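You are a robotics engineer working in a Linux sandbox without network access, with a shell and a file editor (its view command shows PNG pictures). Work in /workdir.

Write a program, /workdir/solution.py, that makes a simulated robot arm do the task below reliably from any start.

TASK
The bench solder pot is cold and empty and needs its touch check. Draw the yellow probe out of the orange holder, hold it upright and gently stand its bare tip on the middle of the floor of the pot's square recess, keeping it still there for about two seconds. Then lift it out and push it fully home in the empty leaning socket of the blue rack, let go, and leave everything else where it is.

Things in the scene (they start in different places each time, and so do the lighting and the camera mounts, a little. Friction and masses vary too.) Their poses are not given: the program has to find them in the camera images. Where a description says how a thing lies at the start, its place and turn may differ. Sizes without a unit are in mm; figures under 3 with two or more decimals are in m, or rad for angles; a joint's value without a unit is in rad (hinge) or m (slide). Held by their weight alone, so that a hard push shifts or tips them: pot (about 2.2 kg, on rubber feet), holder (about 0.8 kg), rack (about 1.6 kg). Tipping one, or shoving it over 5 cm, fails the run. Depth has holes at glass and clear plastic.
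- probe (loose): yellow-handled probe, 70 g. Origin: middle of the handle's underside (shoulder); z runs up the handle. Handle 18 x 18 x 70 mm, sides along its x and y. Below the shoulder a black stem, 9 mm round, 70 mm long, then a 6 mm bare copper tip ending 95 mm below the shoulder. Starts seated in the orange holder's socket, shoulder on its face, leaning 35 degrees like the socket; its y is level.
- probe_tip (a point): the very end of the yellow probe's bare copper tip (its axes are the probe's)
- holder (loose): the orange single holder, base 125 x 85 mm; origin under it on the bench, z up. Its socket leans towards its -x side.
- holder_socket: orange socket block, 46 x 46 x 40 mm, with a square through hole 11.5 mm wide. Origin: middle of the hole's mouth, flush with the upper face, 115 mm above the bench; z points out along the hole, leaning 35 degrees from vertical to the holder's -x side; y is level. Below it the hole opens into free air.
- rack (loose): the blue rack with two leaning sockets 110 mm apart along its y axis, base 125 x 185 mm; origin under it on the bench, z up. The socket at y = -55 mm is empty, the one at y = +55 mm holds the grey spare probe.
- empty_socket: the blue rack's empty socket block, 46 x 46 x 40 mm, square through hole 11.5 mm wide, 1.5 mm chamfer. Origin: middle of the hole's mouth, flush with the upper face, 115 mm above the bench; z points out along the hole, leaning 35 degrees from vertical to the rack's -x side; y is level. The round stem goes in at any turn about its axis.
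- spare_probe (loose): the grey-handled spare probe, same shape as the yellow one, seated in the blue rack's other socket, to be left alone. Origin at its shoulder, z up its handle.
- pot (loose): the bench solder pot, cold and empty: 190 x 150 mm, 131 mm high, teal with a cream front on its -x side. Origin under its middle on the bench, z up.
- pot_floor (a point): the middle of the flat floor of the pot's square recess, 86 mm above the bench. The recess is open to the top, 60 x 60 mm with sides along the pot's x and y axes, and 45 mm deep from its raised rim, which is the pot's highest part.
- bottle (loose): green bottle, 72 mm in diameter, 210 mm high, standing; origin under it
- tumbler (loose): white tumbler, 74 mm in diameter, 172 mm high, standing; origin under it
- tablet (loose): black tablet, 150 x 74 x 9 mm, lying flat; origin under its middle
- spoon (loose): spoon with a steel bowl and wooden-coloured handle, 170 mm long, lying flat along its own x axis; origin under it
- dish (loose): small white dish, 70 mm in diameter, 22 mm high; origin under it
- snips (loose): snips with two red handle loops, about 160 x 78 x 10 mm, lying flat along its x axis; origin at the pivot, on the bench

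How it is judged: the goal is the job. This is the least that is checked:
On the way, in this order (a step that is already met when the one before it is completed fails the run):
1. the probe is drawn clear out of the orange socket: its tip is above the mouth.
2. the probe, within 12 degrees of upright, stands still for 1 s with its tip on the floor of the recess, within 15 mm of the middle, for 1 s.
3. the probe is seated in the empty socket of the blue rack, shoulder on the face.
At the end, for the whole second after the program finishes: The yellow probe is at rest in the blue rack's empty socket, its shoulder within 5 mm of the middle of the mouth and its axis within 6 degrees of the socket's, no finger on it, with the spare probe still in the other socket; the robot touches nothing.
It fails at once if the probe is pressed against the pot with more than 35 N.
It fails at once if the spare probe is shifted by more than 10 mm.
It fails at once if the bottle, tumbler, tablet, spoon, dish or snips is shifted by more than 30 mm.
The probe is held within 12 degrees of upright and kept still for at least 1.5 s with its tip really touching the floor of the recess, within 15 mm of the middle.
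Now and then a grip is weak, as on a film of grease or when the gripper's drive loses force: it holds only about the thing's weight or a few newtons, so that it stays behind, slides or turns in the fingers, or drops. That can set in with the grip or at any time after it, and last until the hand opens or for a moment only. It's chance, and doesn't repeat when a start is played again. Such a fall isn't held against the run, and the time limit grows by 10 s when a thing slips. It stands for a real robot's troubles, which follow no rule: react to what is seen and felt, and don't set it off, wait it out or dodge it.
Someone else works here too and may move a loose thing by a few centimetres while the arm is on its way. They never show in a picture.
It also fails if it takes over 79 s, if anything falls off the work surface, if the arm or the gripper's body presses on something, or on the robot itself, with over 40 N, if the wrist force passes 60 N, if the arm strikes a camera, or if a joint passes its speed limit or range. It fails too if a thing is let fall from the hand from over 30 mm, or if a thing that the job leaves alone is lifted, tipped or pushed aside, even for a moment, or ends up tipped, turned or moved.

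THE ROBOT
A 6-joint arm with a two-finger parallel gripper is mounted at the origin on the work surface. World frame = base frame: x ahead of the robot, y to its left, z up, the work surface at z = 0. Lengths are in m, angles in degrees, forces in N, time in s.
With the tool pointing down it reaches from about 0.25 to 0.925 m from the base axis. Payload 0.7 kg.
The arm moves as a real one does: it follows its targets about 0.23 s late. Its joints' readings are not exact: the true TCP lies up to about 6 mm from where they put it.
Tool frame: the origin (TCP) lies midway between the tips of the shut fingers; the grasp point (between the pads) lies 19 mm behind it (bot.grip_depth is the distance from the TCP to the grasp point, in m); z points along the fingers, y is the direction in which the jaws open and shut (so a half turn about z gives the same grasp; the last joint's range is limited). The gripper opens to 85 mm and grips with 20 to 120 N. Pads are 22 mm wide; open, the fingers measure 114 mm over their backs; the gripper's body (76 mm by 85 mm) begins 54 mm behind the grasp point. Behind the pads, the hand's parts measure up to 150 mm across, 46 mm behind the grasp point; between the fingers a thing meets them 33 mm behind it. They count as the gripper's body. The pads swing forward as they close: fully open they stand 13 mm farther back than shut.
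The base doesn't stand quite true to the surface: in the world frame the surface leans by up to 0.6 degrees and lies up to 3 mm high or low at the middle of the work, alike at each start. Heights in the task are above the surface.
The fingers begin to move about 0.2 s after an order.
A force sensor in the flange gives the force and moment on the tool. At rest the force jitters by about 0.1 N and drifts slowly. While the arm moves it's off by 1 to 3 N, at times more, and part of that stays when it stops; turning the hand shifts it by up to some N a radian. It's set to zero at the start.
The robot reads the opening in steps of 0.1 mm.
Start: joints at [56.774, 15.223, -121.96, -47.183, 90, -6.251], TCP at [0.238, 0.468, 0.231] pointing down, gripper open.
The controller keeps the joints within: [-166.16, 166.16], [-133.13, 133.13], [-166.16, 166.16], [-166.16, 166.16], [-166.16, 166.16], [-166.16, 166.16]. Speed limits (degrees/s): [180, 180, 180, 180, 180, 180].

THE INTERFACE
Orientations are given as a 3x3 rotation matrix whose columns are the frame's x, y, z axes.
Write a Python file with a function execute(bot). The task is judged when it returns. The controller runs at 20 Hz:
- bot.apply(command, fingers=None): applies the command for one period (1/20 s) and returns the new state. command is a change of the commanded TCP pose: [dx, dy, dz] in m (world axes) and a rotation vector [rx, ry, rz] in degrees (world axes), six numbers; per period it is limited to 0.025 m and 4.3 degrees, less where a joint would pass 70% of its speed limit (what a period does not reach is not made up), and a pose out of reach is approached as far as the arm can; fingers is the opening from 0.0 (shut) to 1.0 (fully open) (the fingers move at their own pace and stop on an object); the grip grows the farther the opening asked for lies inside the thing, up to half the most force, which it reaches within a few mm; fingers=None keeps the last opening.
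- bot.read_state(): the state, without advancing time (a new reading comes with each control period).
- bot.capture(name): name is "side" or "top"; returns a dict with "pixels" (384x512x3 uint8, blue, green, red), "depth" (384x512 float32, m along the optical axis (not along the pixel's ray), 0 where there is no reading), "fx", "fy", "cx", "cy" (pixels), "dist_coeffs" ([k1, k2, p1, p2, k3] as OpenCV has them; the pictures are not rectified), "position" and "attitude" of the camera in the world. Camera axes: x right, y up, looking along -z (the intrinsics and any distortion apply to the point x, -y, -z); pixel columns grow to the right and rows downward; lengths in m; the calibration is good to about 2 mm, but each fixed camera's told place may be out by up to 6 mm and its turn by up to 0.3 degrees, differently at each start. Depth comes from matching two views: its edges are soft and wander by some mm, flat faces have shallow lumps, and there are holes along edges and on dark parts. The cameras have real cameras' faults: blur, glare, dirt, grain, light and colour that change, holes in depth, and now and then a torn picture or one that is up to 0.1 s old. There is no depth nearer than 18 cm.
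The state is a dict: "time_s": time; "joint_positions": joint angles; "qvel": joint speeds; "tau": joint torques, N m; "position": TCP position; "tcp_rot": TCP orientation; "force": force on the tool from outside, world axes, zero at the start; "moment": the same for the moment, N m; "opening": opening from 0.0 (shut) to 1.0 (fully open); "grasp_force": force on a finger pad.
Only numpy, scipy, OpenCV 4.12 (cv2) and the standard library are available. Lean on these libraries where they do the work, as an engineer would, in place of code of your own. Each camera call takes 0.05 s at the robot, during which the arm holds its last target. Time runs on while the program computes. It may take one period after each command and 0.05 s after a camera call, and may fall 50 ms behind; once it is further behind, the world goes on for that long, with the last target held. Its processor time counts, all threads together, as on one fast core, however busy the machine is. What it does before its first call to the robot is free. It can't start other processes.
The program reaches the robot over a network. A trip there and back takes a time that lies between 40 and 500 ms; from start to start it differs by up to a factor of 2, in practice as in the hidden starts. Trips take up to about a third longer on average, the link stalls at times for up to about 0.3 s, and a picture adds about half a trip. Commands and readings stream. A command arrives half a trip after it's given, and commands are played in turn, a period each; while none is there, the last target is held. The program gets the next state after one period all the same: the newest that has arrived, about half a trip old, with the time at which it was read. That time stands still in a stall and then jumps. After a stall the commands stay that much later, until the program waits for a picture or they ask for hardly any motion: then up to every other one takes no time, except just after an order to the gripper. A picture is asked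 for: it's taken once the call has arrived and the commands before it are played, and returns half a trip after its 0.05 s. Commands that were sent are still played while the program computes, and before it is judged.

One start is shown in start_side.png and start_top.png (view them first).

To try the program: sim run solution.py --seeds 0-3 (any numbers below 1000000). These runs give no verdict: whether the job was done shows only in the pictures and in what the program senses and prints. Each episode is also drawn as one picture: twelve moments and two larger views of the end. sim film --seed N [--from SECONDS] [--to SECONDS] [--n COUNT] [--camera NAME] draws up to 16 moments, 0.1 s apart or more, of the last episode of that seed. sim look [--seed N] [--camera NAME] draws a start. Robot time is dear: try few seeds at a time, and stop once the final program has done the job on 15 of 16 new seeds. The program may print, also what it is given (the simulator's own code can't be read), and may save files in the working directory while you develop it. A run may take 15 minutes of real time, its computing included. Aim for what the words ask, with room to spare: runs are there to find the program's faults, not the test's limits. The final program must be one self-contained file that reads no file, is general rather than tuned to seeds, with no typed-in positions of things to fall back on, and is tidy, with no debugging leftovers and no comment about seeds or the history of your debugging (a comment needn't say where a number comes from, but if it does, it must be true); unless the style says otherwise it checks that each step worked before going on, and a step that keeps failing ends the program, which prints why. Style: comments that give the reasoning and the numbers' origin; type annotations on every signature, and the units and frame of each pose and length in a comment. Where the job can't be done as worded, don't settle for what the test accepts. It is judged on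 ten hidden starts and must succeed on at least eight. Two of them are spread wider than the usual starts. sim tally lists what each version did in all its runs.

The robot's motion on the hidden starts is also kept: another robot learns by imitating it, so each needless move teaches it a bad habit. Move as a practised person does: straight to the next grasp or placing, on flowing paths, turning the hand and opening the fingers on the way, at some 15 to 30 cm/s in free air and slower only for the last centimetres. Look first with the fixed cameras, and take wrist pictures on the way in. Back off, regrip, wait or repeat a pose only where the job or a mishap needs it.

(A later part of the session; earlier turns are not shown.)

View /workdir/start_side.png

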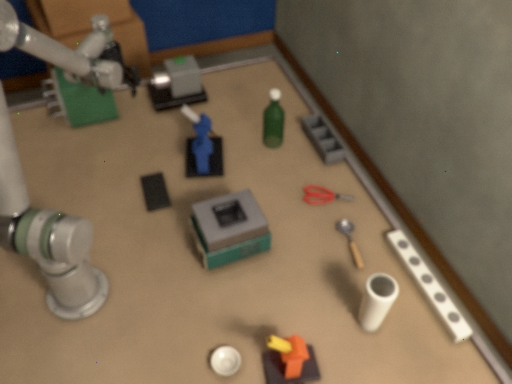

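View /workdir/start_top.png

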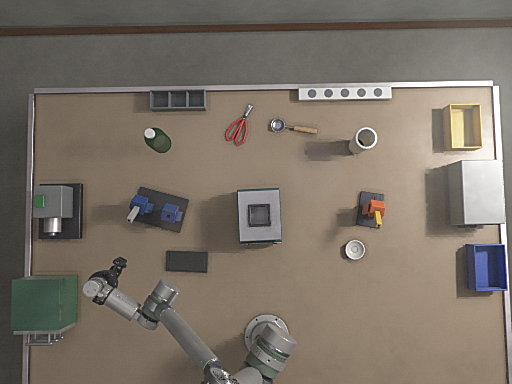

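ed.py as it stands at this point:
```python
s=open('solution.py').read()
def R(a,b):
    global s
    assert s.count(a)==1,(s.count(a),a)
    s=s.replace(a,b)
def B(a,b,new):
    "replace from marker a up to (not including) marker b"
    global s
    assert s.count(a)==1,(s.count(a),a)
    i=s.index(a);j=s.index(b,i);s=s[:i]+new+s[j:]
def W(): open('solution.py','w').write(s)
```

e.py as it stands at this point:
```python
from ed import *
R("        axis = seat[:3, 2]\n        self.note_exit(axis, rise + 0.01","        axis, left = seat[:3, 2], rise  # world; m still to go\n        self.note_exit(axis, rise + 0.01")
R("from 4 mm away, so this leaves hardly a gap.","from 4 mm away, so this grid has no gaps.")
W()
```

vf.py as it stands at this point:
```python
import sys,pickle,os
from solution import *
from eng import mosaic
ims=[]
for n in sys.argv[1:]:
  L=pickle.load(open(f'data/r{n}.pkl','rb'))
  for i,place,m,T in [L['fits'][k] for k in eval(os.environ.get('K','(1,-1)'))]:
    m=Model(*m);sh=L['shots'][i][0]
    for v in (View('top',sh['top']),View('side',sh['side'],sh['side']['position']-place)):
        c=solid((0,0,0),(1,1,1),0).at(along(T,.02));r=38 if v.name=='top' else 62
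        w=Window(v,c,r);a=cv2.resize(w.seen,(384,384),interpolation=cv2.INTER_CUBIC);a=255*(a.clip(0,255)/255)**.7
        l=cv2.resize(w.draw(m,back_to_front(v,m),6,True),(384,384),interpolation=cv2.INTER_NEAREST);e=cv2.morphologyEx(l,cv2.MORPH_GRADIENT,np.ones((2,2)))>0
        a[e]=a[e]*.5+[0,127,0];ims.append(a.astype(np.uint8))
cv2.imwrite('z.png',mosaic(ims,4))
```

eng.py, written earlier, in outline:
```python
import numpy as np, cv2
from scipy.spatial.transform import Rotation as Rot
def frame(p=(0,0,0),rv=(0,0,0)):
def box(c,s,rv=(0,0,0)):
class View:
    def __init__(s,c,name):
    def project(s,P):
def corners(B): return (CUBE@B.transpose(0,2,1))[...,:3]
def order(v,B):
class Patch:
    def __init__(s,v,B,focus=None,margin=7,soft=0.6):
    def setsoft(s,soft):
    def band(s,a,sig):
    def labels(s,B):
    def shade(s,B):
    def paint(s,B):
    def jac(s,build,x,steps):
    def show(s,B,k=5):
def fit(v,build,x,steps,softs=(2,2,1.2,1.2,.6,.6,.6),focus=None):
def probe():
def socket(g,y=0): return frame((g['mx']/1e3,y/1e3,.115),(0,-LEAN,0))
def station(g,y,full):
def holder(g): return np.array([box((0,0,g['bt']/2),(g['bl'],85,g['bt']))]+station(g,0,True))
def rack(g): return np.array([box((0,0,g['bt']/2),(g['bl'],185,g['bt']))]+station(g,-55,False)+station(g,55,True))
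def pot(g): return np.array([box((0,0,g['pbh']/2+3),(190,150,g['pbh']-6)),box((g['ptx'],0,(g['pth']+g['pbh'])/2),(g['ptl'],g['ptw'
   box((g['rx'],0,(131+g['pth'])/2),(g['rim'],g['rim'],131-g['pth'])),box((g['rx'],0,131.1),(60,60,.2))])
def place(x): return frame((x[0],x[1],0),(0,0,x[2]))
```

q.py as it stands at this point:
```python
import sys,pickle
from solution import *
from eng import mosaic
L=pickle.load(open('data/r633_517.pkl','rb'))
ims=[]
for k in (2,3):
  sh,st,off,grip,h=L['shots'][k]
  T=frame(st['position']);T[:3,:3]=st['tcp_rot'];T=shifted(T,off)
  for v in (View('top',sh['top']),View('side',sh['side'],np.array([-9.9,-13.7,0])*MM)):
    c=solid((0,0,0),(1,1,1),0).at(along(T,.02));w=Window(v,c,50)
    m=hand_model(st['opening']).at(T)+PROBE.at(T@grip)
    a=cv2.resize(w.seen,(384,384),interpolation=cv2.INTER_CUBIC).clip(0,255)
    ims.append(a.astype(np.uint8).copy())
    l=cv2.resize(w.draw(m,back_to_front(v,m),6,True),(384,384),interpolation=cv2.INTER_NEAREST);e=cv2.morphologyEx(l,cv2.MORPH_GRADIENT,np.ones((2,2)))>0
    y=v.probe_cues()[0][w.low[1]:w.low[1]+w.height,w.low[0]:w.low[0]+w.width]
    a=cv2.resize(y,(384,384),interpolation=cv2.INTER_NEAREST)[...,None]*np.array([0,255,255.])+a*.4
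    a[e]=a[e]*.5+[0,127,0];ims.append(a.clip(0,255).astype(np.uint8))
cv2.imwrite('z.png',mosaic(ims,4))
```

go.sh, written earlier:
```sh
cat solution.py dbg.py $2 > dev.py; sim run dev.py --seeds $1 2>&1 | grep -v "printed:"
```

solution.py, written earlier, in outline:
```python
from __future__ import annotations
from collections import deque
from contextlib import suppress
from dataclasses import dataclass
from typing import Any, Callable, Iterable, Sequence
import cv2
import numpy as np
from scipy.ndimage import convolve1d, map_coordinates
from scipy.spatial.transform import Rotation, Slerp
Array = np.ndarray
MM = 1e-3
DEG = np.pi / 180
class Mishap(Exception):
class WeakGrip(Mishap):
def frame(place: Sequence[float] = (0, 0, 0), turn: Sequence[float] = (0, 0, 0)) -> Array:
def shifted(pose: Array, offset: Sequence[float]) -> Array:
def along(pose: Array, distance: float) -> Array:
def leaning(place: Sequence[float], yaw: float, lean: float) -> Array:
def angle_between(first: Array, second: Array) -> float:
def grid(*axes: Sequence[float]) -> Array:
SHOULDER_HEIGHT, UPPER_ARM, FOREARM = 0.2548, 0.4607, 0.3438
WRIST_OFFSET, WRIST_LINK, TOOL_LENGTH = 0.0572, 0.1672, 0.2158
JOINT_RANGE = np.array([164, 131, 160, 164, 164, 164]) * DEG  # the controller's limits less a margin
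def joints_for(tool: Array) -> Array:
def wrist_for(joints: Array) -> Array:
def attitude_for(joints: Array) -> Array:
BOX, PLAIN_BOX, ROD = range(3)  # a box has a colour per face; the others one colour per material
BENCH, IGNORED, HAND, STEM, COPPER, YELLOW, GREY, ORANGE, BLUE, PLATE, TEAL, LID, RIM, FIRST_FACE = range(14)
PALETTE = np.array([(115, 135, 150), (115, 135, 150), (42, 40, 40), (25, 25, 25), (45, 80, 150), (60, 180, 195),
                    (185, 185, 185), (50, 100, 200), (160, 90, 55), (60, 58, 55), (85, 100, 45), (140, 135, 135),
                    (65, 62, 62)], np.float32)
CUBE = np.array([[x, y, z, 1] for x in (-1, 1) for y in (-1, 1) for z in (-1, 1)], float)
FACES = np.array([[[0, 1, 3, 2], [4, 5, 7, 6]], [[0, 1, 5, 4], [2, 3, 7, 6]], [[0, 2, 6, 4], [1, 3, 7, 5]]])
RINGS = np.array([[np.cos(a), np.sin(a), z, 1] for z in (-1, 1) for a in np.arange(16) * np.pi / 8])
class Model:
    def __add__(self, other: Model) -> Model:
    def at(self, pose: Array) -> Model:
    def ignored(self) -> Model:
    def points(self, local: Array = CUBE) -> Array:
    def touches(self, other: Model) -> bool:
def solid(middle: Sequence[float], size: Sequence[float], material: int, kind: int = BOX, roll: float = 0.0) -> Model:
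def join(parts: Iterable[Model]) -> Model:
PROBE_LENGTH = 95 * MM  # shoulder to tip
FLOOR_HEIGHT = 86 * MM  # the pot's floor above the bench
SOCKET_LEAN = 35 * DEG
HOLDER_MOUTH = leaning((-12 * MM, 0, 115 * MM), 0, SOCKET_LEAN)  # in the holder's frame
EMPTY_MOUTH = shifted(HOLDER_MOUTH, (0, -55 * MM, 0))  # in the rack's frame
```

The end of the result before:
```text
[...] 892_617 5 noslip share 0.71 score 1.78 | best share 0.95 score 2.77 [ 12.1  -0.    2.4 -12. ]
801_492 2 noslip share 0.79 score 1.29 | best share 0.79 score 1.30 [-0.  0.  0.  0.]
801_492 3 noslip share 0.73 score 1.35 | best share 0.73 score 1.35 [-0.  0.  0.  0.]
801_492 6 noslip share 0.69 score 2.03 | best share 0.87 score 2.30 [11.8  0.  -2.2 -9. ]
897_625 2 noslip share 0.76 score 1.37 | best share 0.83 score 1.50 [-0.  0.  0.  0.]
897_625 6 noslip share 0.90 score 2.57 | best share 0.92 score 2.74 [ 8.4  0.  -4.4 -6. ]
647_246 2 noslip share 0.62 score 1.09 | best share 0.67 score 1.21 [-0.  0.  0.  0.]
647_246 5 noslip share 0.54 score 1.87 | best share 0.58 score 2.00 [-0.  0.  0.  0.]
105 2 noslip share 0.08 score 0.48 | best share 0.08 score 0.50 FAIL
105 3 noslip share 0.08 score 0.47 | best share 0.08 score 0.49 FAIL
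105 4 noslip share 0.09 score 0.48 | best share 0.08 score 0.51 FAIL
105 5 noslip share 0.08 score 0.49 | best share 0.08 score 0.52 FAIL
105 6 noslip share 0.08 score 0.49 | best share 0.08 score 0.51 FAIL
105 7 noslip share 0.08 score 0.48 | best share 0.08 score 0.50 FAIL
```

```bash
cd /workdir && cat > q3.py <<'EOF'
import sys,pickle,glob,os
from solution import *
def job(st,off,grip):
    j=Job.__new__(Job);j.arm=Arm.__new__(Arm);j.arm.state=st;j.arm.holding=True;j.offset=off.copy();j.grip=grip.copy();j.grip_depth=.019;return j
def ysum(self,side):
        probe = self.tool() @ self.grip
        middle = side.project(along(probe, 8 * MM)[:3, 3])
        down = side.project(along(probe, -2 * MM)[:3, 3]) - middle
        length = np.linalg.norm(down)
        places = (side.coordinates() - middle) * 10 * MM / length
        across, below = places @ (down[1], -down[0]) / length, places @ down / length
        return (side.probe_cues()[0] * (abs(across) < 0.045) * (abs(below) < 0.022)).sum()
for f in sorted(glob.glob('data/r*_*.pkl'),key=os.path.getmtime):
    L=pickle.load(open(f,'rb'))
    if not L.get('fits'): continue
    h,p,r=survey(L['shots'][0][0])
    out=[]
    for k,S,M in ((0,h,HOLDER_MOUTH),(1,h,HOLDER_MOUTH),(-1,r,EMPTY_MOUTH)):
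        sh,st,off,grip,_=L['shots'][k];j=job(st,off,grip)
        out.append([round(j.yellow_share([v],S.pose()@M@SEATED),2) for v in S.views(sh)])
    ys=[]
    for sh,st,off,grip,hold in L['shots'][2:6]:
        j=job(st,off,grip)
        if hold and np.hypot(*(j.tool()[:2,3]-p.spot[:2]))<.06: ys.append(int(ysum(j,p.views(sh)[1])))
    print(f[6:13],out,ys)
EOF
python3 q3.py
```

```text
748_350 [[0.78, 1.0], [0.76, 1.0], [0.67, 1.0]] [44, 25]
941_360 [[0.96, 0.97], [0.96, 0.99], [0.98, 0.81]] [60, 33]
769_522 [[0.93, 0.99], [0.93, 0.98], [0.86, 0.74]] [73, 61]
643_376 [[0.75, 0.98], [0.81, 0.93], [0.92, 0.93]] [67, 38]
885_452 [[0.95, 0.97], [0.96, 0.97], [0.88, 0.46]] [53, 44]
647_496 [[0.9, 0.9], [0.91, 0.95], [0.96, 0.92]] [69, 52]
953_573 [[0.97, 0.99], [0.97, 0.99], [0.98, 0.98]] [56, 40]
682_230 [[0.91, 0.96], [0.95, 0.96], [0.57, 0.17]] [87, 66]
909_380 [[0.97, 0.99], [0.97, 0.94], [1.0, 0.91]] [65, 36]
916_429 [[0.84, 0.98], [0.83, 0.98], [0.95, 0.9]] [74, 38, 44, 47]
780_283 [[0.92, 0.83], [0.94, 0.98], [0.95, 0.74]] [78, 54, 34, 33]
818_459 [[1.0, 1.0], [1.0, 1.0], [0.0, 0.0]] []
688_627 [[0.96, 1.0], [0.97, 1.0], [0.0, 0.44]] [66, 41, 41]
573_457 [[0.94, 0.96], [0.93, 0.98], [0.91, 0.67]] [99]
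673_575 [[0.92, 0.99], [0.92, 1.0], [0.0, 0.4]] [79]
944_315 [[1.0, 1.0], [0.99, 1.0], [0.0, 0.74]] [62, 32, 34]
584_326 [[0.99, 1.0], [0.99, 1.0], [0.0, 0.0]] [0]
541_361 [[0.95, 0.99], [0.95, 0.88], [0.97, 0.96]] [64, 35, 35]
893_541 [[0.99, 0.97], [0.99, 0.98], [1.0, 0.93]] [39, 31, 32]
618_333 [[0.99, 1.0], [0.99, 0.98], [0.99, 0.98]] [72, 34, 34]
892_617 [[0.96, 0.98], [0.96, 0.99], [0.93, 0.94]] [50, 43, 38]
801_492 [[0.96, 0.99], [0.96, 0.49], [0.96, 0.95]] [54, 50, 34, 34]
897_625 [[0.97, 0.99], [0.97, 0.99], [0.98, 0.92]] [69, 41, 41, 41]
647_246 [[0.96, 0.93], [0.96, 0.93], [0.74, 0.89]] [40, 35, 35]
633_517 [[0.98, 0.96], [0.98, 0.96], [0.0, 0.0]] [8, 7, 8, 8]
```

```bash
cd /workdir && cat > e.py <<'EOF'
from ed import *
R('''        if shares[best] < (0.1 if size[best] < 1 else 0.25):  # a slip must show more clearly than no slip
''','''        if shares[best] < 0.03:  # a finger can hide nine tenths of the handle
''')
R('''        self.tried = self.touched''','''        self.spin = 0  # degrees about the probe's axis: where best_spin starts looking
        self.tried = self.touched''')
R('''        for spin in sorted(range(-150, 181, 30), key=abs):
''','''        for spin in sorted(range(-150, 181, 30), key=lambda spin: abs(spin - self.spin)):
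''')
R('''            views = self.look(station)
            seat = seat_of()
''','''            try:
                views = self.look(station)
            except Mishap:  # the next try shows the cameras another side of the hand
                self.spin = 30 - self.spin if self.spin <= 0 else -self.spin
                raise
            seat = seat_of()
''')
R('''        aside = self.handle_aside(views[1])
''','''        aside = self.handle_aside(views[1], 10)
''')
R('''self.handle_aside(self.pot.views(shots)[1]) - aside)''','''self.handle_aside(self.pot.views(shots)[1], 3) - aside)''')
R('''    def handle_aside(self, side: View) -> float:
        """How far (m, across the side view) the yellow below the fingers lies from where the grip would have it."""
''','''    def handle_aside(self, side: View, least: int) -> float:
        """How far (m, across the side view) the yellow below the fingers lies from where the grip would have it.

        NaN if under least pixels are yellow; down at the pot about half as many are as above it.
        """
''')
R("if yellow.sum() > 5 else","if yellow.sum() >= least else")
R('''                self.touched = True
''','''                self.touched, self.spin = True, 0
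''')
W()
EOF
python3 e.py; pyflakes solution.py; awk 'length>120{print FNR": "$0}' solution.py; bash go.sh 105; sim tally | tail -30
```

View /workdir/pics/film_69_106.png

```text
seed 105: stopped at 79.00 s: out of time (79.0 s, 3.53 s of it while the program computed)
  peaks (forces smoothed over 0.04 s; joint_speed as a share of its limit): {'wrist_N': 10.91, 'joint_speed': 0.4}
    0.3 fit pot [432.5  11.6   1.3] [ -9.9 -13.7] 0.08
    0.3 fit holder [624.4 267.5   0. ] [-12.3 -17.8] 0.04
    0.3 fit rack [ 601.6 -281.5   16.7] [ -9.4 -13.7] 0.09
    3.5 hand [8.8 8.9 7.9]  scores [1.05, 0.65, 0.33, 0.69, 0.69] 0.04
    8.8 hand [9.  9.1 6. ] ('grip -10.2', array([ 0.4, -0. , 45.6])) scores [0.37, 0.37] 0.14
       aside nan 0.01
    11.1 feel left 1.6 lateral [ 0.4 -0.1  0. ]
    The tip stood on the pot's floor with 6.6 N or more.
       slip [  9.3  -0.  -22.3  -3. ]
    16.8 hand [ 5.3 10.2  4. ] ('grip -13.3', array([-0.1, -0.5, 32. ])) scores [0.41, 0.41, 0.41, 0.41, 0.48, 0.48] 0.44
    19.3 feel left 103.2 lateral [ 1.6 -2.   0.7]
    At 19.3 s: the probe stuck short of home.
       slip [ 12.   -0.   -0.3 -12. ]
    20.9 hand [ 5.1 10.3  5.7] ('grip -13.9', array([ 1. , -0.8, 31.9])) scores [0.37, 0.37] 0.38
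       slip [ 12.   -0.   -0.4 -12. ]
    22.7 hand [ 4.8 10.3  3.6] ('grip -14.3', array([ 1.3, -0.9, 31.9])) scores [0.45, 0.45] 0.38
    24.2 feel left 104.9 lateral [ 1.2 -0.6  0.7]
    27.0 feel left 104.6 lateral [1.5 0.4 1.1]
    30.4 feel left 103.9 lateral [ 0.  -1.2 -0.3]
    33.2 feel left 104.1 lateral [0.4 0.1 0.3]
    At 34.3 s: bumped into something.
       slip [ 11.9  -0.   -3.5 -12. ]
    36.0 hand [5.1 9.8 4.4] ('grip -14.6', array([ 2. , -0.8, 31.8])) scores [0.41, 0.41] 0.34
    37.6 feel left 104.4 lateral [ 1.1 -0.8  0.5]
    40.5 feel left 104.3 lateral [1.5 0.4 1.1]
    43.9 feel left 103.3 lateral [-0.3 -0.5 -0.3]
    46.7 feel left 104.1 lateral [ 0.7 -0.1  0.4]
    50.0 feel left 102.8 lateral [ 0.9 -0.9  0.3]
    52.9 feel left 102.6 lateral [ 1.3 -0.4  0.7]
    55.8 feel left 103.2 lateral [0.7 0.5 0.6]
    64.3 feel left 4.5 lateral [-1.6 -2.6 -1.8]
    At 66.3 s: the probe is not seen in the rack.
    73.9 hand [6.7 9.4 1.4]  scores [0.61, 0.61, 0.74, 0.74, 0.24, 0.24, 0.61, 0.61, 0.51, 0.51, 0.53, 0.53] 0.03
    77.5 feel left -inf lateral [-0.1  0.1  0. ]
    log 633_517 min q3 -132 weak [(77.9167, 40)] 1
seed 105 drawn, picture: /workdir/pics/film_72_105.png
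1 run
versions 1-6: 25 runs
version 7, dev.py: 4 runs, on seeds 0-3; peak wrist force 11 N, highest fall 179 mm, largest shift of a thing to be left alone 1 mm
version 8, dev.py: 3 runs, on seeds 1-3; peak wrist force 61 N, highest fall 177 mm, largest shift of a thing to be left alone 6 mm
version 9, dev.py: 10 runs, on seeds 10-19; peak wrist force 16 N, highest fall 0 mm, largest shift of a thing to be left alone 2 mm
version 10, dev.py: 2 runs, on seeds 13,18; peak wrist force 11 N, highest fall 0 mm, largest shift of a thing to be left alone 1 mm
version 11, dev.py: 3 runs, on seeds 1-3; peak wrist force 13 N, highest fall 178 mm, largest shift of a thing to be left alone 2 mm
version 12, dev.py: 3 runs, on seeds 4-6; peak wrist force 8 N, highest fall 85 mm, largest shift of a thing to be left alone 0 mm
version 13, dev.py: 3 runs, on seeds 4-6; peak wrist force 24 N, highest fall 136 mm, largest shift of a thing to be left alone 28 mm
version 14, dev.py: 2 runs, on seeds 7-8; peak wrist force 10 N, highest fall 0 mm, largest shift of a thing to be left alone 3 mm
version 15, dev.py: 4 runs, on seeds 20-23; peak wrist force 11 N, highest fall 0 mm, largest shift of a thing to be left alone 0 mm
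version 16, solution.py: 10 runs, on seeds 100-109; peak wrist force 9 N, highest fall 0 mm, largest shift of a thing to be left alone 1 mm
version 17, dev.py: 2 runs, on seeds 105-106; peak wrist force 8 N, highest fall 0 mm, largest shift of a thing to be left alone 0 mm
version 18, dev.py: 1 runs, on seeds 105; peak wrist force 11 N, highest fall 37 mm, largest shift of a thing to be left alone 20 mm
The program as it stands hasn't run.
```

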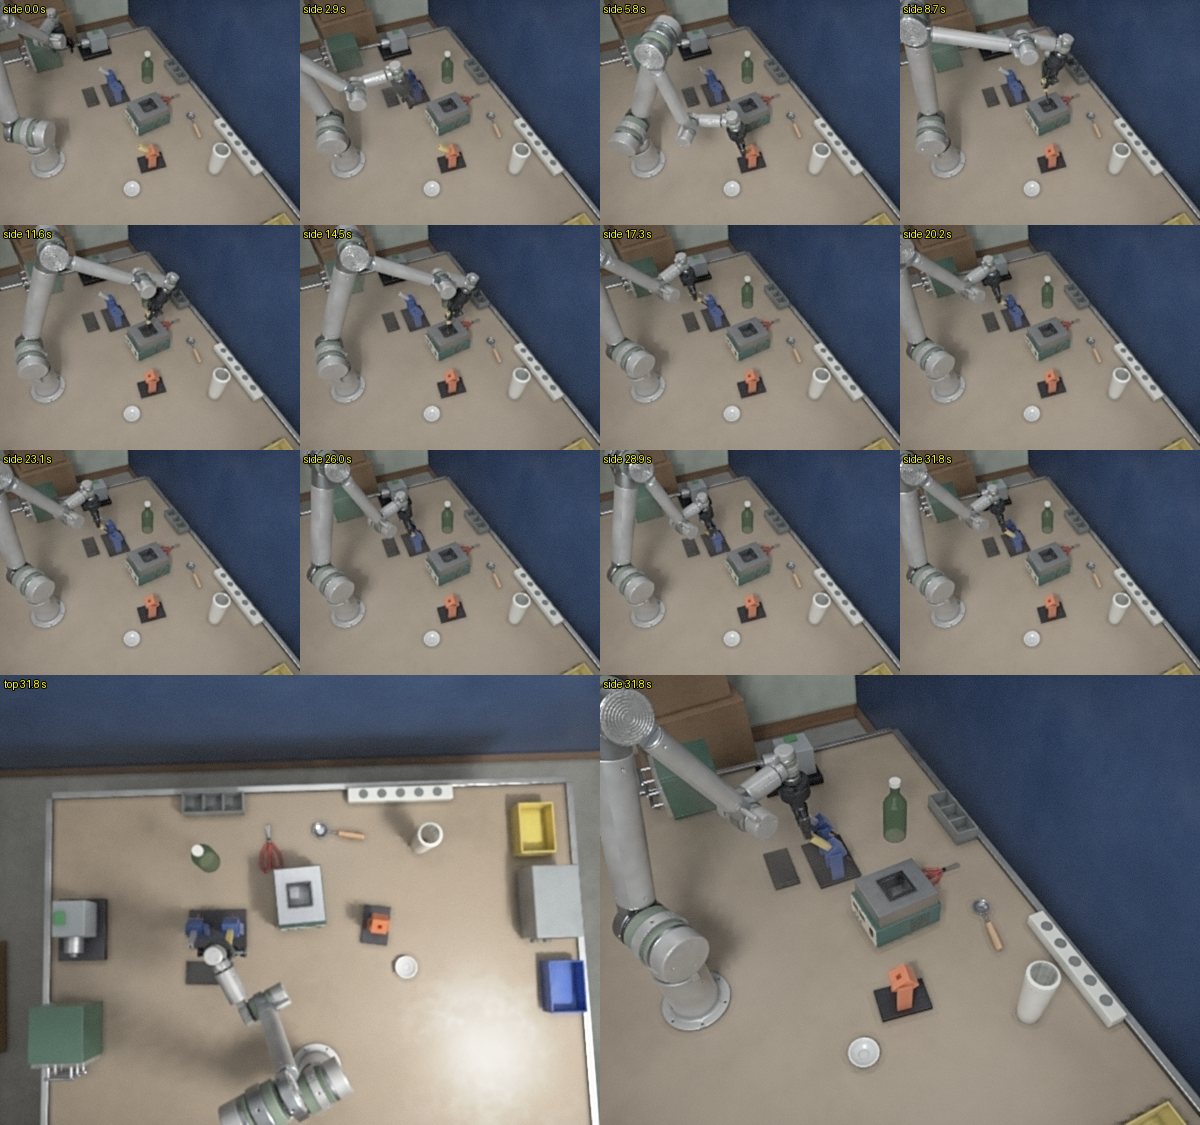

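```bash
cd /workdir && K='(2,3)' python3 vf.py 633_517 && cp z.png z1.png && cat > q.py <<'EOF'
import sys,pickle
from solution import *
from eng import mosaic
L=pickle.load(open('data/r633_517.pkl','rb'))
ims=[]
for k in (2,3):
  i,place,m,T=L['fits'][k]
  sh=L['shots'][i][0]
  for v in (View('top',sh['top']),View('side',sh['side'],sh['side']['position']-place)):
    c=solid((0,0,0),(1,1,1),0).at(along(T,.02));w=Window(v,c,38 if v.name=='top' else 62)
    ims.append(cv2.resize(w.seen,(384,384),interpolation=cv2.INTER_CUBIC).clip(0,255).astype(np.uint8))
cv2.imwrite('z.png',np.vstack([mosaic(ims,4),cv2.imread('z1.png')]))
EOF
python3 q.py
```

View /workdir/z.png

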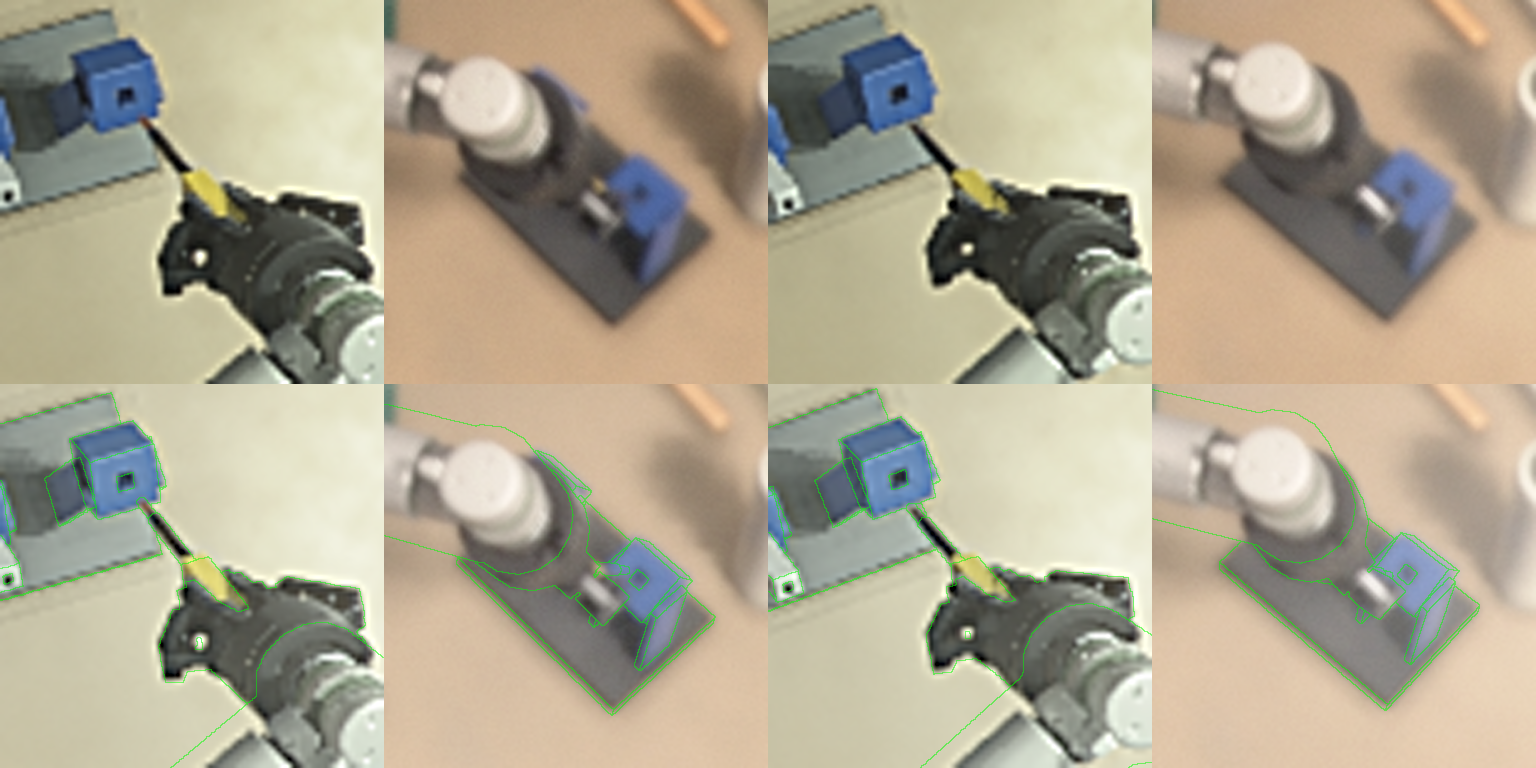

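```bash
cd /workdir && cat > rp.py <<'EOF'
"replay measure_hand on logged held looks"
import sys,pickle,glob,os
import solution as S
from solution import *
np.set_printoptions(precision=1,suppress=True,linewidth=200)
def job(st,off,grip,touched):
    j=Job(type('B',(),dict(read_state=lambda s:st,grip_depth=.019))());j.arm.holding=True;j.offset=off.copy();j.grip=grip.copy();j.offset_spread=3.5*MM;j.touched=touched;return j
rf=S.refine;mf=S.misfit;rec=[]
def rf2(*a):
    r=rf(*a);rec.append(r);return r
def mf2(*a):
    r=mf(*a);rec.append(r);return r
def run(f,only=None):
    L=pickle.load(open(f,'rb'))
    if not L.get('fits'): return
    h,p,r=survey(L['shots'][0][0])
    for k,(i,place,m,T) in enumerate(L['fits']):
        sh,st,off,grip,hold=L['shots'][i]
        if not hold or (only and k not in only): continue
        atrack=np.hypot(*(T[:2,3]-p.spot[:2]))>.1
        j=job(st,off,grip,atrack);stn=r if atrack else p
        try:
            stn.track(sh,j.robot_model()+PROBE.at(j.tool()@grip))
            S.refine,S.misfit=rf2,mf2;rec.clear()
            j.measure_hand(stn.views(sh),stn.placed())
        except Mishap as e: print(e);continue
        finally: S.refine,S.misfit=rf,mf
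        def tip(u):
            jj=job(st,off,grip,True);P=shifted(jj.tool(),u[:3])@jj.regripped(u[3:]);return (np.linalg.inv(stn.pose()@(EMPTY_MOUTH if atrack else np.eye(4)))@along(P,-.095))[:3,3]*1e3
        fits=[x for x in rec if np.ndim(x)];ms=[x for x in rec if not np.ndim(x)]
        print(f[6:13],k,stn.name,' | '.join('%s tip %s'%(u*[*[1e3]*6,57.3],tip(u)) for u in fits),'gain %.1f'%(ms[0]-ms[1]) if ms else '')
if __name__=='__main__':
    for f in [f'data/r{n}.pkl' for n in sys.argv[1:]] or sorted(glob.glob('data/r*_*.pkl'),key=os.path.getmtime): run(f)
EOF
python3 rp.py; sim film --seed 105 --from 54 --to 68 --n 8 --camera top
```

```text
748_350 2 pot [ 0.5 -2.4 -4.6  1.7  0.1 -1.3  0.7] tip [  5.1  -1.1 157.2] | [ 0.1 -2.2 -4.9  3.9  0.  -3.4 -0.5] tip [  4.7  -1.  157.7] gain 1.2
748_350 3 rack [-2.5  1.4 -0.9  0.3  0.2 -0.2 -0.4] tip [-2.9  0.6 31.3] | [-2.6  1.3 -1.3  2.3  0.1 -2.3 -2.3] tip [-5.   0.4 31.9] gain 0.6
941_360 1 pot [ 2.5 -1.2  1.  -0.2  0.   0.5  0.4] tip [  3.6  -0.4 162.3] 
941_360 2 rack [-0.   1.2  4.4 -1.3  0.6 -0.   0.3] tip [ 2.8  0.8 34.2] | [ 0.2  1.3  3.5  0.5  0.6  1.9 -3. ] tip [-4.3  0.9 31.4] gain -1.6
769_522 1 pot [-1.1 -1.6  0.3 -2.3  0.1  1.7 -0.3] tip [ -3.6  -1.8 160.7] | [-1.  -1.7  1.2 -4.4  0.   4.5  1.1] tip [ -2.7  -1.7 159.1] gain 0.7
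769_522 2 rack [-2.9  1.4 -0.3 -1.5  0.9 -0.1  0.7] tip [-1.6  0.8 32.2] | [-2.9  1.5 -0.1 -0.8  0.7 -4.8  0.4] tip [-0.6  1.1 36.8] gain -0.2
643_376 1 pot [ 1.6  0.1  1.7 -0.8 -0.   0.2 -0.2] tip [  0.4   0.6 163.3] | [ 1.6  0.1  2.1  0.7  0.   1.1 -0.9] tip [  0.1   0.5 162.6] gain 0.3
643_376 2 rack [-0.3  1.1  1.9 -2.1 -0.1 -0.2  0.4] tip [ 0.4  1.5 32.6] 
885_452 1 pot [ 0.5 -1.  -0.2 -0.   0.   0.6  0.3] tip [  1.   -0.9 160.8] 
885_452 2 rack [-1.2 -2.   1.7 -3.7  1.  -0.1  1.5] tip [ 0.3 -2.5 33.9] | [-1.1 -2.   1.2 -5.1  0.8 -2.4  2.5] tip [ 1.8 -2.2 36.1] gain -0.4
647_496 1 pot [ 2.1 -0.2 -0.4 -0.6 -0.1 -0.6  0.3] tip [  3.4  -0.4 162.6] 
647_496 2 rack [-1.2  0.8  2.4 -1.8 -0.9 -0.3  0.6] tip [ 1.   1.9 33.9] | [-1.1  0.9  1.3 -0.9 -0.6 -3.4  0.4] tip [ 1.5  1.7 35.6] gain 0.8
953_573 1 pot [ 1.4 -0.2  3.8 -1.  -0.1  0.1 -0.3] tip [ -0.2   0.2 165.3] | [ 1.5 -0.1  3.6 -2.2  0.   1.   0.5] tip [  0.4   0.1 164.5] gain -0.0
953_573 2 rack [ 1.6 -0.   0.1 -0.8  0.  -0.3 -0.1] tip [ 1.   0.8 30.1] | [ 1.6 -0.1 -0.1 -0.3  0.3 -4.   0.2] tip [ 2.6  0.4 33.5] gain 0.8
682_230 1 pot [-0.7 -0.7 -1.6 -0.7  0.   1.  -0.1] tip [ -1.1  -0.8 159.3] | [-0.6 -0.7 -1.3 -3.3  0.   2.8  1.7] tip [  0.3  -0.4 158.3] gain -0.7
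682_230 2 rack [-1.8 -1.  -1.8 -2.2  1.1 -0.4  1. ] tip [-1.4 -1.7 30.8] | [-1.8 -0.9 -1.7 -2.7  0.8 -7.   1.6] tip [ 0.8 -1.3 37.6] gain 1.0
909_380 1 pot [ 0.8 -0.4  2.6 -0.2  0.   0.4 -0.1] tip [  0.8  -0.1 163.9] 
909_380 2 rack [-1.  -0.2  0.9 -0.6 -0.1 -0.1 -0.2] tip [-0.8  0.4 32. ] 
916_429 1 pot [ 3.  -0.2 -0.5  0.3  0.  -0.1 -0.2] tip [  3.2  -0.9 153.3] 
916_429 2 rack [-1.5  0.9  5.6 -0.8  0.1 -0.1  0.7] tip [ 3.6  0.9 28.1] 
780_283 1 pot [ 2.7 -1.8  1.6 -2.  -0.2  0.3 -0.2] tip [  1.1  -1.4 155.3] | [ 3.  -2.   0.5 -3.9  0.  -1.6  0.7] tip [  1.9  -1.6 156.4] gain 1.4
780_283 2 rack [-0.5  1.  -0.9  0.1 -0.  -0.2  1.1] tip [ 2.5  2.2 22.1] | [-0.3  1.1 -2.2  0.2  0.3 -3.5  1.8] tip [ 4.2  2.1 24.3] gain 1.1
688_627 1 pot [-1.  -1.6  0.2  0.1  0.1  1.2 -1.4] tip [ -3.9  -1.5 152.7] | [-0.9 -1.6  0.7  1.5 -0.   7.8 -2.3] tip [ -5.7  -1.1 146.6] gain 1.5
688_627 3 rack [-1.  -1.2 -0.4 -0.3  0.1  0.1 -0.5] tip [-1.5 -1.3 22.9] | [-1.1 -1.1  0.2 -2.7  0.1 -6.7  6.5] tip [18.2 -1.2 28.7] gain -3.6
573_457 2 pot [-0.  -0.4 -4.9  0.8  0.1  0.3 -3.2] tip [ -7.5   2.  148.9] | [-0.  -0.5 -4.8  6.   0.   0.8 -7.6] tip [-16.2   4.5 146.2] gain 5.3
573_457 3 pot [ 0.4 -0.1 -1.7 -0.6 -0.1  0.6 -0.1] tip [ -0.4  -1.  151.6] | [ 0.6 -0.1 -1.9 -3.5 -0.1 -0.   0.5] tip [  0.2  -1.2 154.1] gain 0.3
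573_457 4 rack [-0.7  1.2  1.7 -0.8 -0.2 -0.  -1.1] tip [-2.6  0.6 25.5] | [-0.6  1.3  1.7 -0.9 -0.2 -0.6 -1.5] tip [-3.   0.8 25.9] gain 0.1
673_575 1 pot [ 0.  -1.8 -1.3 -0.6  0.1  1.1 -0.1] tip [  0.1  -1.8 151.6] | [ 0.1 -1.7 -1.  -2.5  0.1  2.5  1.2] tip [  1.1  -1.4 151. ] gain -0.1
673_575 3 pot [-0.6 -0.7 -1.7  0.8 -0.3  5.6  1.8] tip [ -1.5  -1.5 150.1] | [ 0.2 -0.3 -1.5  0.2 -0.3  7.2  2.1] tip [ -1.6  -1.7 150.6] gain -1.2
673_575 4 pot [ 0.5  0.1  0.1 -0.4  0.5  1.2  0.3] tip [  1.1   0.  154. ] | [ 0.6  0.3 -0.3 -0.6  0.1  3.  -4.3] tip [ -1.9 -11.3 155.4] gain -1.8
673_575 5 rack [-3.2  0.1 -0.8 -1.3 -0.2  0.2  0.1] tip [-2.9  0.6 25.2] | [ -2.6   0.2  -1.2  -5.4   0.1  -4.6 -36.9] tip [-69.    0.4  65.9] gain -12.0
944_315 1 pot [ 1.3  0.3 -0.4 -0.1  0.   0.4  0.1] tip [  1.7   0.6 152.8] 
944_315 4 rack [-1.   2.2  1.7  1.   0.1 -0.  -0.1] tip [ 1.5  2.5 23.3] | [ -1.7   2.6   2.4   9.2  -0.    4.6 -17.4] tip [-35.3   3.2  24.1] gain -1.5
944_315 5 rack [-0.6  0.5  0.5  1.   0.1 -0.1  0.1] tip [-1.4  1.4 23.8] | [ -1.    1.1   0.3   9.8  -0.    2.9 -18.2] tip [-38.8   3.1  24.6] gain -1.8
584_326 2 pot [-1.6 -2.1  2.8  0.1 -0.5  0.3 -0.2] tip [ -1.3  -2.5 156.4] 
584_326 3 rack [-0.9  1.7 -2.   0.2 -0.1  0.  -0.6] tip [ 0.1  1.9 21.2] | [-1.   1.7 -1.6  2.6 -0.   3.3  5.8] tip [-18.    1.9  23.5] gain -1.1
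584_326 4 rack [-0.8  0.2 -0.7 -0.7 -0.  -0.  -0.6] tip [ 0.5  0.9 21.5] | [-0.6  0.3 -1.2  4.2 -0.1 -0.1  6.5] tip [-18.3   0.8  27.4] gain -0.5
584_326 5 rack [-0.  -0.6 -0.2 -0.9  0.1 -0.1 -0.7] tip [-23.9  13.5  39.8] | [ -0.3  -0.5   0.1  17.8  -0.  -13.3  14.7] tip [-57.3  23.7  70. ] gain -4.3
584_326 6 rack [ 0.2 -0.1 -0.3  0.6  0.   0.1  0.1] tip [-0.4  0.  22.6] | [ 0.2 -0.  -0.2  6.8 -0.  -0.6  9.2] tip [-23.4   0.1  31.6] gain -2.1
541_361 1 pot [ 1.2 -3.2 -0.9  0.1  0.1  0.4  0.1] tip [  2.1  -2.7 152.2] 
541_361 2 rack [-0.7  0.5 -1.5 -2.3  0.6 -0.1  0.6] tip [-1.2  0.3 22.2] | [ -0.8   0.7  -1.7   6.3  -0.6  14.9 -12.6] tip [-29.6   1.7   9. ] gain -12.8
893_541 1 pot [ 2.5 -0.6  2.7 -0.9  0.   0.6 -0.5] tip [  0.7  -0.3 156. ] | [ 2.6 -0.6  3.1 -3.7  0.   3.7  1.8] tip [  2.7  -0.9 154.2] gain 0.0
893_541 2 rack [ 0.   2.   1.2 -1.   0.6 -0.1  0.6] tip [ 1.4  2.2 24. ] | [  0.1   2.2   0.5   6.3   0.5   2.5 -12.8] tip [-25.5   2.5  23.1] gain -11.6
893_541 3 rack [-0.5  0.3  0.5 -0.6  0.2 -0.1  0.3] tip [ 0.6  0.3 23.5] | [-0.5  0.3  0.3  3.3  0.4 -6.5 -1.6] tip [ 1.1  0.2 28.5] gain 0.1
618_333 1 pot [ 2.8 -0.6  1.1 -0.2  0.   0.4 -0.1] tip [  2.7  -0.7 154.5] 
618_333 2 rack [ 0.4  2.   2.9 -2.5 -0.  -0.3  0.9] tip [ 2.   2.5 25.9] 
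892_617 1 pot [ 0.  -2.7 -0.2 -0.5  0.   0.3  0.1] tip [ -0.1  -2.5 153.3] 
892_617 2 rack [-2.5  1.   1.  -0.4 -0.2 -0.1  0.5] tip [-0.1  0.7 25. ] | [-2.5  1.   0.8  0.  -0.1 -0.5  0.2] tip [-0.5  0.5 25.1] gain 0.0
801_492 1 pot [ 3.7  0.   0.9 -1.3 -0.   0.5 -0.2] tip [-16.9 -17.5 154.5] 
801_492 2 pot [-0.2 -0.3  0.5  0.1  0.   0.2 -0.1] tip [  0.4  -0.2 153.9] 
801_492 3 rack [ 0.1  2.6  2.6 -1.4  0.1 -0.2  0.7] tip [ 2.3  2.8 25.4] | [ 0.1  2.7  2.1 -1.6  0.2 -1.5  1. ] tip [ 3.1  2.8 26.4] gain -5.0
897_625 1 pot [3.  2.3 1.1 0.6 0.1 0.3 0.2] tip [  4.5   2.3 154.5] 
897_625 2 rack [-0.3  2.3  2.2 -1.4  0.1 -0.4  0.4] tip [ 1.   2.5 25.5] | [-0.   2.4  0.6 -0.7  0.4 -5.6  0.3] tip [ 2.2  2.3 28.8] gain 2.4
647_246 1 pot [ 1.3 -1.5 -0.6 -0.4 -0.1 -0.5  0.3] tip [  2.4  -1.4 153.7] 
647_246 2 rack [ 0.2  2.   0.9  0.1 -0.5 -0.2  0.5] tip [ 2.6  3.  23.2] 
633_517 1 pot [ 0.2  0.3 -1.8  0.2 -0.  -0.   0.3] tip [  1.6   0.7 151.8] 
633_517 2 rack [-3.7  0.5 -3.  -1.7  0.7 -0.2  1.8] tip [-0.9  1.1 22.5] | [ -3.7   1.1  -1.8  -4.5  -0.4 -14.4   3.7] tip [ 4.3  2.6 38.1] gain 3.4
633_517 3 rack [-0.2  0.1  1.4 -0.9 -0.3  0.2  0.5] tip [-6.3  4.3 28.7] | [ 0.  -0.4 -0.7 -0.3 -0.4  1.5  0.5] tip [-7.1  3.8 25.5] gain 0.9
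633_517 4 rack [-0.4 -0.  -1.7 -0.1 -0.1 -0.   0.2] tip [-0.4  0.4 21.3] | [-0.4 -0.1 -2.6  2.1 -0.4 -3.1 -0.8] tip [-0.3  0.6 23. ] gain -0.4
633_517 5 rack [ 0.5 -0.8 -0.2 -0.5  0.1  0.1  0.3] tip [-6.1  2.1 26.6] | [ 0.3 -0.3  1.3  0.9 -0.2 -0.8 -0.7] tip [-5.7  2.9 28.4] gain -2.1
picture: /workdir/pics/part_5_105.png
```

View /workdir/pics/part_5_105.png

```bash
cd /workdir && cat > q.py <<'EOF'
import sys,pickle
from solution import *
np.set_printoptions(precision=1,suppress=True,linewidth=200)
L=pickle.load(open('data/r633_517.pkl','rb'))
h,p,r=survey(L['shots'][0][0])
M=r.pose()@EMPTY_MOUTH;Mi=np.linalg.inv(M)
sh,st,off,grip,_=L['shots'][5]
off=np.array([5.3,10.2,4])*MM
for c,s in L['steps']:
    if 17<s['time_s']<28 or 55<s['time_s']<65:
        T=frame(s['position']);T[:3,:3]=s['tcp_rot'];tip=(Mi@along(shifted(T,off)@grip,-.095))[:3,3]*1e3
        if round(s['time_s']*20)%3==0: print('%.2f'%s['time_s'],tip,M[:3,:3].T@s['force'])
EOF
python3 q.py
```

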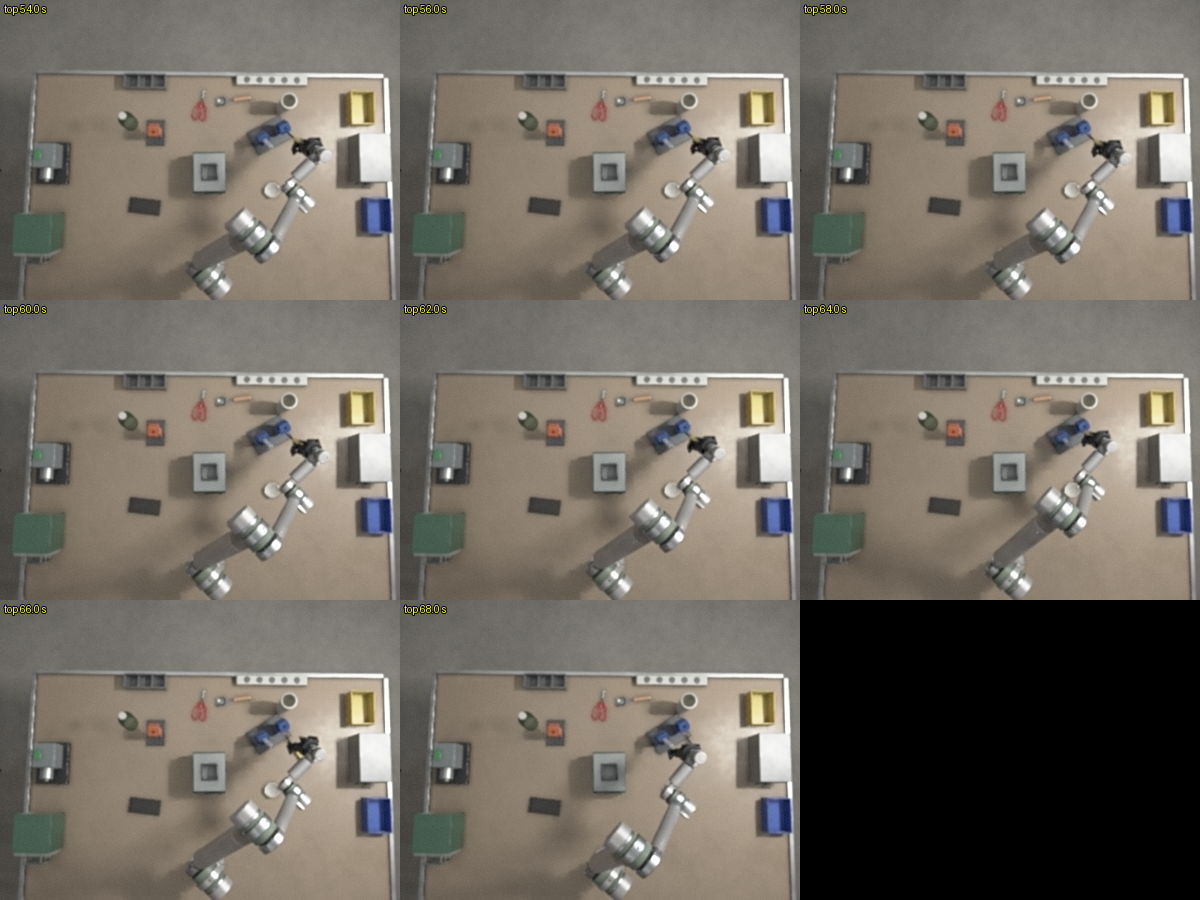

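```text
17.38 [-3.2  2.3 22.5] [-0.5 -2.5  1.1]
17.73 [-6.   4.2 17.3] [-1.  -1.9  0.8]
17.83 [-6.3  2.3 12.4] [-0.6 -2.5  1.2]
17.84 [-6.4  2.2 12. ] [-0.3 -2.5  0.9]
17.98 [-7.2  0.8  4.3] [-0.8 -2.6  0.9]
18.27 [-6.4 -1.9 -4.4] [ 1.3 -1.9 11. ]
18.58 [-7.  -1.8 -5.7] [ 0.2 -4.1  7.5]
18.62 [-7.1 -1.5 -5.6] [ 0.5 -3.8  6.5]
18.73 [-7.4 -0.6 -5.4] [ 0.6 -3.3  3.7]
18.88 [-7.5 -0.1 -5.2] [-0.1 -2.6  1.2]
18.92 [-7.5 -0.1 -5.2] [-0.2 -2.3  1.1]
19.18 [-6.4 -2.9 -6. ] [ 0.6 -1.6  8.6]
19.33 [-6.5 -4.1 -7.3] [ 2.2 -1.9 11.4]
19.48 [-6.6 -4.2 -7.4] [ 1.7 -2.6 10.8]
19.63 [-7.4 -2.6 -7.1] [-0.5 -3.9  4.8]
19.78 [-8.7  1.5 -1.9] [-0.6 -1.7 -0.9]
19.82 [-8.5  1.6  1.3] [-0.6 -1.4 -0.6]
20.12 [-6.4 -0.9 22. ] [ 0.1 -1.9  0.5]
20.23 [-7.6 -2.3 19.3] [-0.1 -2.8  1.2]
20.38 [-8.7 -1.9 13.2] [-0.4 -2.5  0.8]
21.57 [-8.   0.1  7.6] [-0.7 -2.7  0.4]
21.58 [-8.   0.1  7.6] [-0.4 -2.9  0.3]
21.58 [-8.   0.1  7.6] [-0.4 -2.9  0.3]
21.58 [-8.   0.1  7.6] [-0.4 -2.9  0.3]
21.77 [-8.1  0.1  7.5] [-0.5 -2.7  0.5]
21.92 [-7.3 -0.7  7.5] [-0.5 -2.6  0.4]
22.06 [-5.9 -1.1  6. ] [-0.5 -1.8  0.5]
22.23 [-3.  -2.8  2.9] [-0.1 -2.8  0.2]
23.25 [-1.  -3.4  1. ] [-0.8 -1.9  0.5]
23.40 [-1.1 -3.2  0.5] [-0.4 -2.   0.9]
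23.55 [-1.1 -2.1 -3.7] [-0.3 -3.   0.8]
23.70 [ 0.3 -3.7 -8.3] [ 0.5 -1.8  8.6]
23.85 [  1.9  -5.2 -10.7] [ 1.  -3.1  8.5]
23.99 [  1.5  -5.1 -10.7] [ 1.3 -3.7 10.1]
24.15 [  0.8  -4.4 -10.6] [ 0.1 -4.2  7.9]
24.29 [  0.7  -4.1 -10.5] [ 0.  -4.   7.4]
24.45 [  0.3  -3.3 -10.3] [-0.2 -4.   4.3]
24.59 [ 0.4 -2.4 -9.6] [-0.4 -2.9  0.2]
24.75 [ 1.7 -2.4 -7.7] [-0.2 -2.1 -0.1]
24.88 [ 2.  -2.5 -5.9] [-0.6 -2.6 -0.2]
25.05 [ 1.7 -1.9 -5.7] [-0.7 -2.4 -0.1]
25.19 [ 2.3 -2.9 -5.3] [-1.  -2.4  0.2]
25.35 [ 3.5 -4.3 -4.7] [-0.9 -2.6  0.8]
25.50 [ 4.9 -3.7 -5.2] [-0.8 -1.9  0.8]
25.64 [ 5.9 -3.  -5.6] [-0.9 -2.4  0.6]
25.80 [ 6.9 -2.4 -6.1] [-0.6 -2.6  0.5]
25.94 [ 7.5 -2.  -6.4] [-0.7 -2.5  0.7]
26.09 [ 7.4 -2.1 -7.7] [-0.7 -2.9  0.2]
26.24 [ 6.9 -2.1 -9.1] [-0.8 -2.5  0.5]
26.40 [  6.7  -2.  -10.1] [-0.8 -2.4  1.8]
26.54 [  7.   -2.7 -10.4] [-0.4 -2.   4.4]
26.68 [  7.3  -3.1 -10.8] [-0.1 -1.6  6.7]
26.83 [  7.4  -3.1 -10.8] [-0.1 -1.6  6.5]
26.99 [  7.4  -3.1 -10.9] [-0.2 -1.7  6.5]
27.15 [  7.4  -3.1 -10.8] [-0.3 -1.8  6.5]
27.30 [  7.3  -3.  -10.9] [ 0.3 -2.1  7.4]
27.44 [  7.2  -2.9 -10.9] [ 0.3 -2.5  7.7]
27.60 [  7.   -2.7 -11. ] [ 1.1 -3.5  9.1]
27.75 [  6.9  -2.3 -10.8] [ 0.4 -3.7  7.5]
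27.89 [  5.9  -1.9 -10.5] [ 0.8 -2.9  4.5]
55.04 [ 13.2   3.6 -14.2] [-0.3 -2.8  0.3]
55.17 [ 12.4   3.9 -15.8] [-0.5 -2.4  1. ]
55.34 [ 12.    3.7 -16.9] [-0.1 -1.7  4.5]
55.49 [ 12.    3.3 -17.2] [ 0.6 -1.2  7.8]
55.63 [ 12.    3.3 -17.2] [ 0.6 -1.3  7.8]
55.79 [ 12.    3.3 -17.2] [ 0.6 -1.4  7.9]
55.94 [ 12.    3.3 -17.2] [ 0.6 -1.5  7.8]
56.09 [ 12.    3.3 -17.2] [ 0.6 -1.6  8. ]
56.23 [ 12.    3.3 -17.2] [ 0.7 -1.4  7.9]
56.39 [ 12.    3.3 -17.2] [ 0.5 -1.4  7.9]
56.69 [  9.5   4.3 -17.1] [ 2.4 -2.9  8.4]
56.84 [  5.5   4.6 -16.9] [ 1.4 -3.3  7.1]
56.98 [  2.2   4.8 -16.7] [ 0.4 -2.9  3.7]
57.29 [ -1.6   3.5 -14.8] [-0.4 -2.6  0. ]
57.43 [ -1.2   2.6 -13.8] [-0.2 -2.3  0. ]
57.58 [ -0.8   2.1 -13.6] [-0.1 -2.1  0.1]
57.74 [ -0.4   1.7 -13.4] [-0.3 -1.8  0.1]
57.89 [ -0.1   1.3 -13.3] [-0.7 -2.   0. ]
58.03 [ -0.    1.  -13.5] [-0.7 -2.1 -0.1]
58.18 [ -1.2   1.1 -15. ] [-0.6 -2.1  0.2]
58.34 [ -1.9   1.2 -15.9] [-0.2 -2.3  0.2]
58.49 [ -2.2   1.1 -16.5] [-0.4 -2.4 -0.2]
58.64 [ -2.4   1.1 -17.3] [ 0.  -2.7  0.2]
58.78 [ -1.9   1.8 -18.3] [-0.9 -2.7  0.9]
58.94 [ -2.1   2.2 -19.4] [-2.1 -2.9  0.8]
59.08 [ -2.1   2.4 -20.3] [-2.9 -2.9  0.9]
59.12 [ -2.1   2.4 -20.5] [-3.1 -3.   0.8]
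59.23 [ -1.9   2.5 -21. ] [-2.6 -3.   0.9]
59.39 [ -1.7   2.5 -21.8] [-2.8 -2.6  0.9]
59.54 [ -1.4   2.2 -22.4] [-2.3 -2.9  1.2]
59.69 [ -1.4   2.  -23.1] [-2.6 -3.3  1.2]
59.73 [ -1.4   2.  -23.2] [-2.6 -3.3  1.1]
59.84 [ -1.4   2.  -23.8] [-2.4 -2.8  1.3]
59.98 [ -1.5   2.1 -24.5] [-2.8 -3.   1.3]
60.14 [ -1.6   2.1 -25.3] [-2.6 -3.2  1.2]
60.28 [ -1.6   2.1 -26. ] [-2.5 -2.9  0.8]
60.43 [ -1.7   2.2 -26.8] [-2.6 -3.3  0.8]
60.58 [ -1.8   2.1 -27.5] [-2.5 -3.4  0.8]
60.73 [ -1.9   2.2 -28.3] [-2.8 -3.4  0.9]
60.89 [ -2.    2.2 -29.3] [-2.8 -3.1  0.5]
61.17 [ -2.2   2.3 -33. ] [-2.6 -2.5  0.6]
61.33 [ -2.5   2.5 -36.9] [-2.8 -2.8  0.9]
61.49 [ -2.3   2.7 -41.3] [-1.8 -3.1  2.4]
61.63 [ -2.4   3.  -45.4] [-2.4 -3.1  1.5]
61.79 [ -3.1   3.6 -50.5] [-2.8 -3.1  1.5]
61.94 [ -2.9   3.9 -54.9] [-2.5 -3.1  1.4]
62.08 [ -2.9   4.  -59.7] [-2.6 -3.1  1.6]
62.23 [ -2.9   4.4 -67.4] [-2.4 -3.   1.9]
62.39 [ -3.2   5.4 -78.7] [-2.5 -3.1  1.5]
62.54 [ -3.5   6.3 -90.4] [-2.9 -3.4  1.6]
62.68 [  -3.8    7.2 -100. ] [-3.3 -3.3  1.5]
62.83 [  -3.9    7.6 -106.3] [-2.8 -3.1  1.2]
62.99 [  -4.     7.6 -109.2] [-2.6 -2.6  1.1]
63.14 [  -3.9    7.5 -110.5] [-2.7 -3.1  1.3]
63.29 [  -4.     7.5 -111.5] [-2.3 -3.3  1.2]
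63.44 [  -4.1    7.6 -112.2] [-2.1 -3.1  1. ]
63.59 [  -4.2    7.7 -112.8] [-1.9 -3.1  1.2]
63.73 [  -4.3    7.7 -113.4] [-1.7 -3.   1.4]
63.88 [  -4.3    7.7 -114. ] [-1.7 -3.2  0.8]
64.03 [  -4.4    7.7 -114.6] [-1.8 -2.8  1. ]
64.18 [  -4.5    7.7 -115.2] [-1.5 -2.6  1.3]
64.33 [  -4.4    7.3 -115.5] [-2.  -2.4  4.3]
64.49 [  -4.1    7.1 -115.7] [-1.1 -2.3  4.9]
64.63 [  -4.1    7.1 -115.7] [-1.3 -2.1  4.9]
64.79 [  -4.1    7.2 -115.8] [ 0.1 -2.3  1. ]
64.94 [  -4.6    7.6 -116. ] [ 0.3 -2.4  0.8]
```

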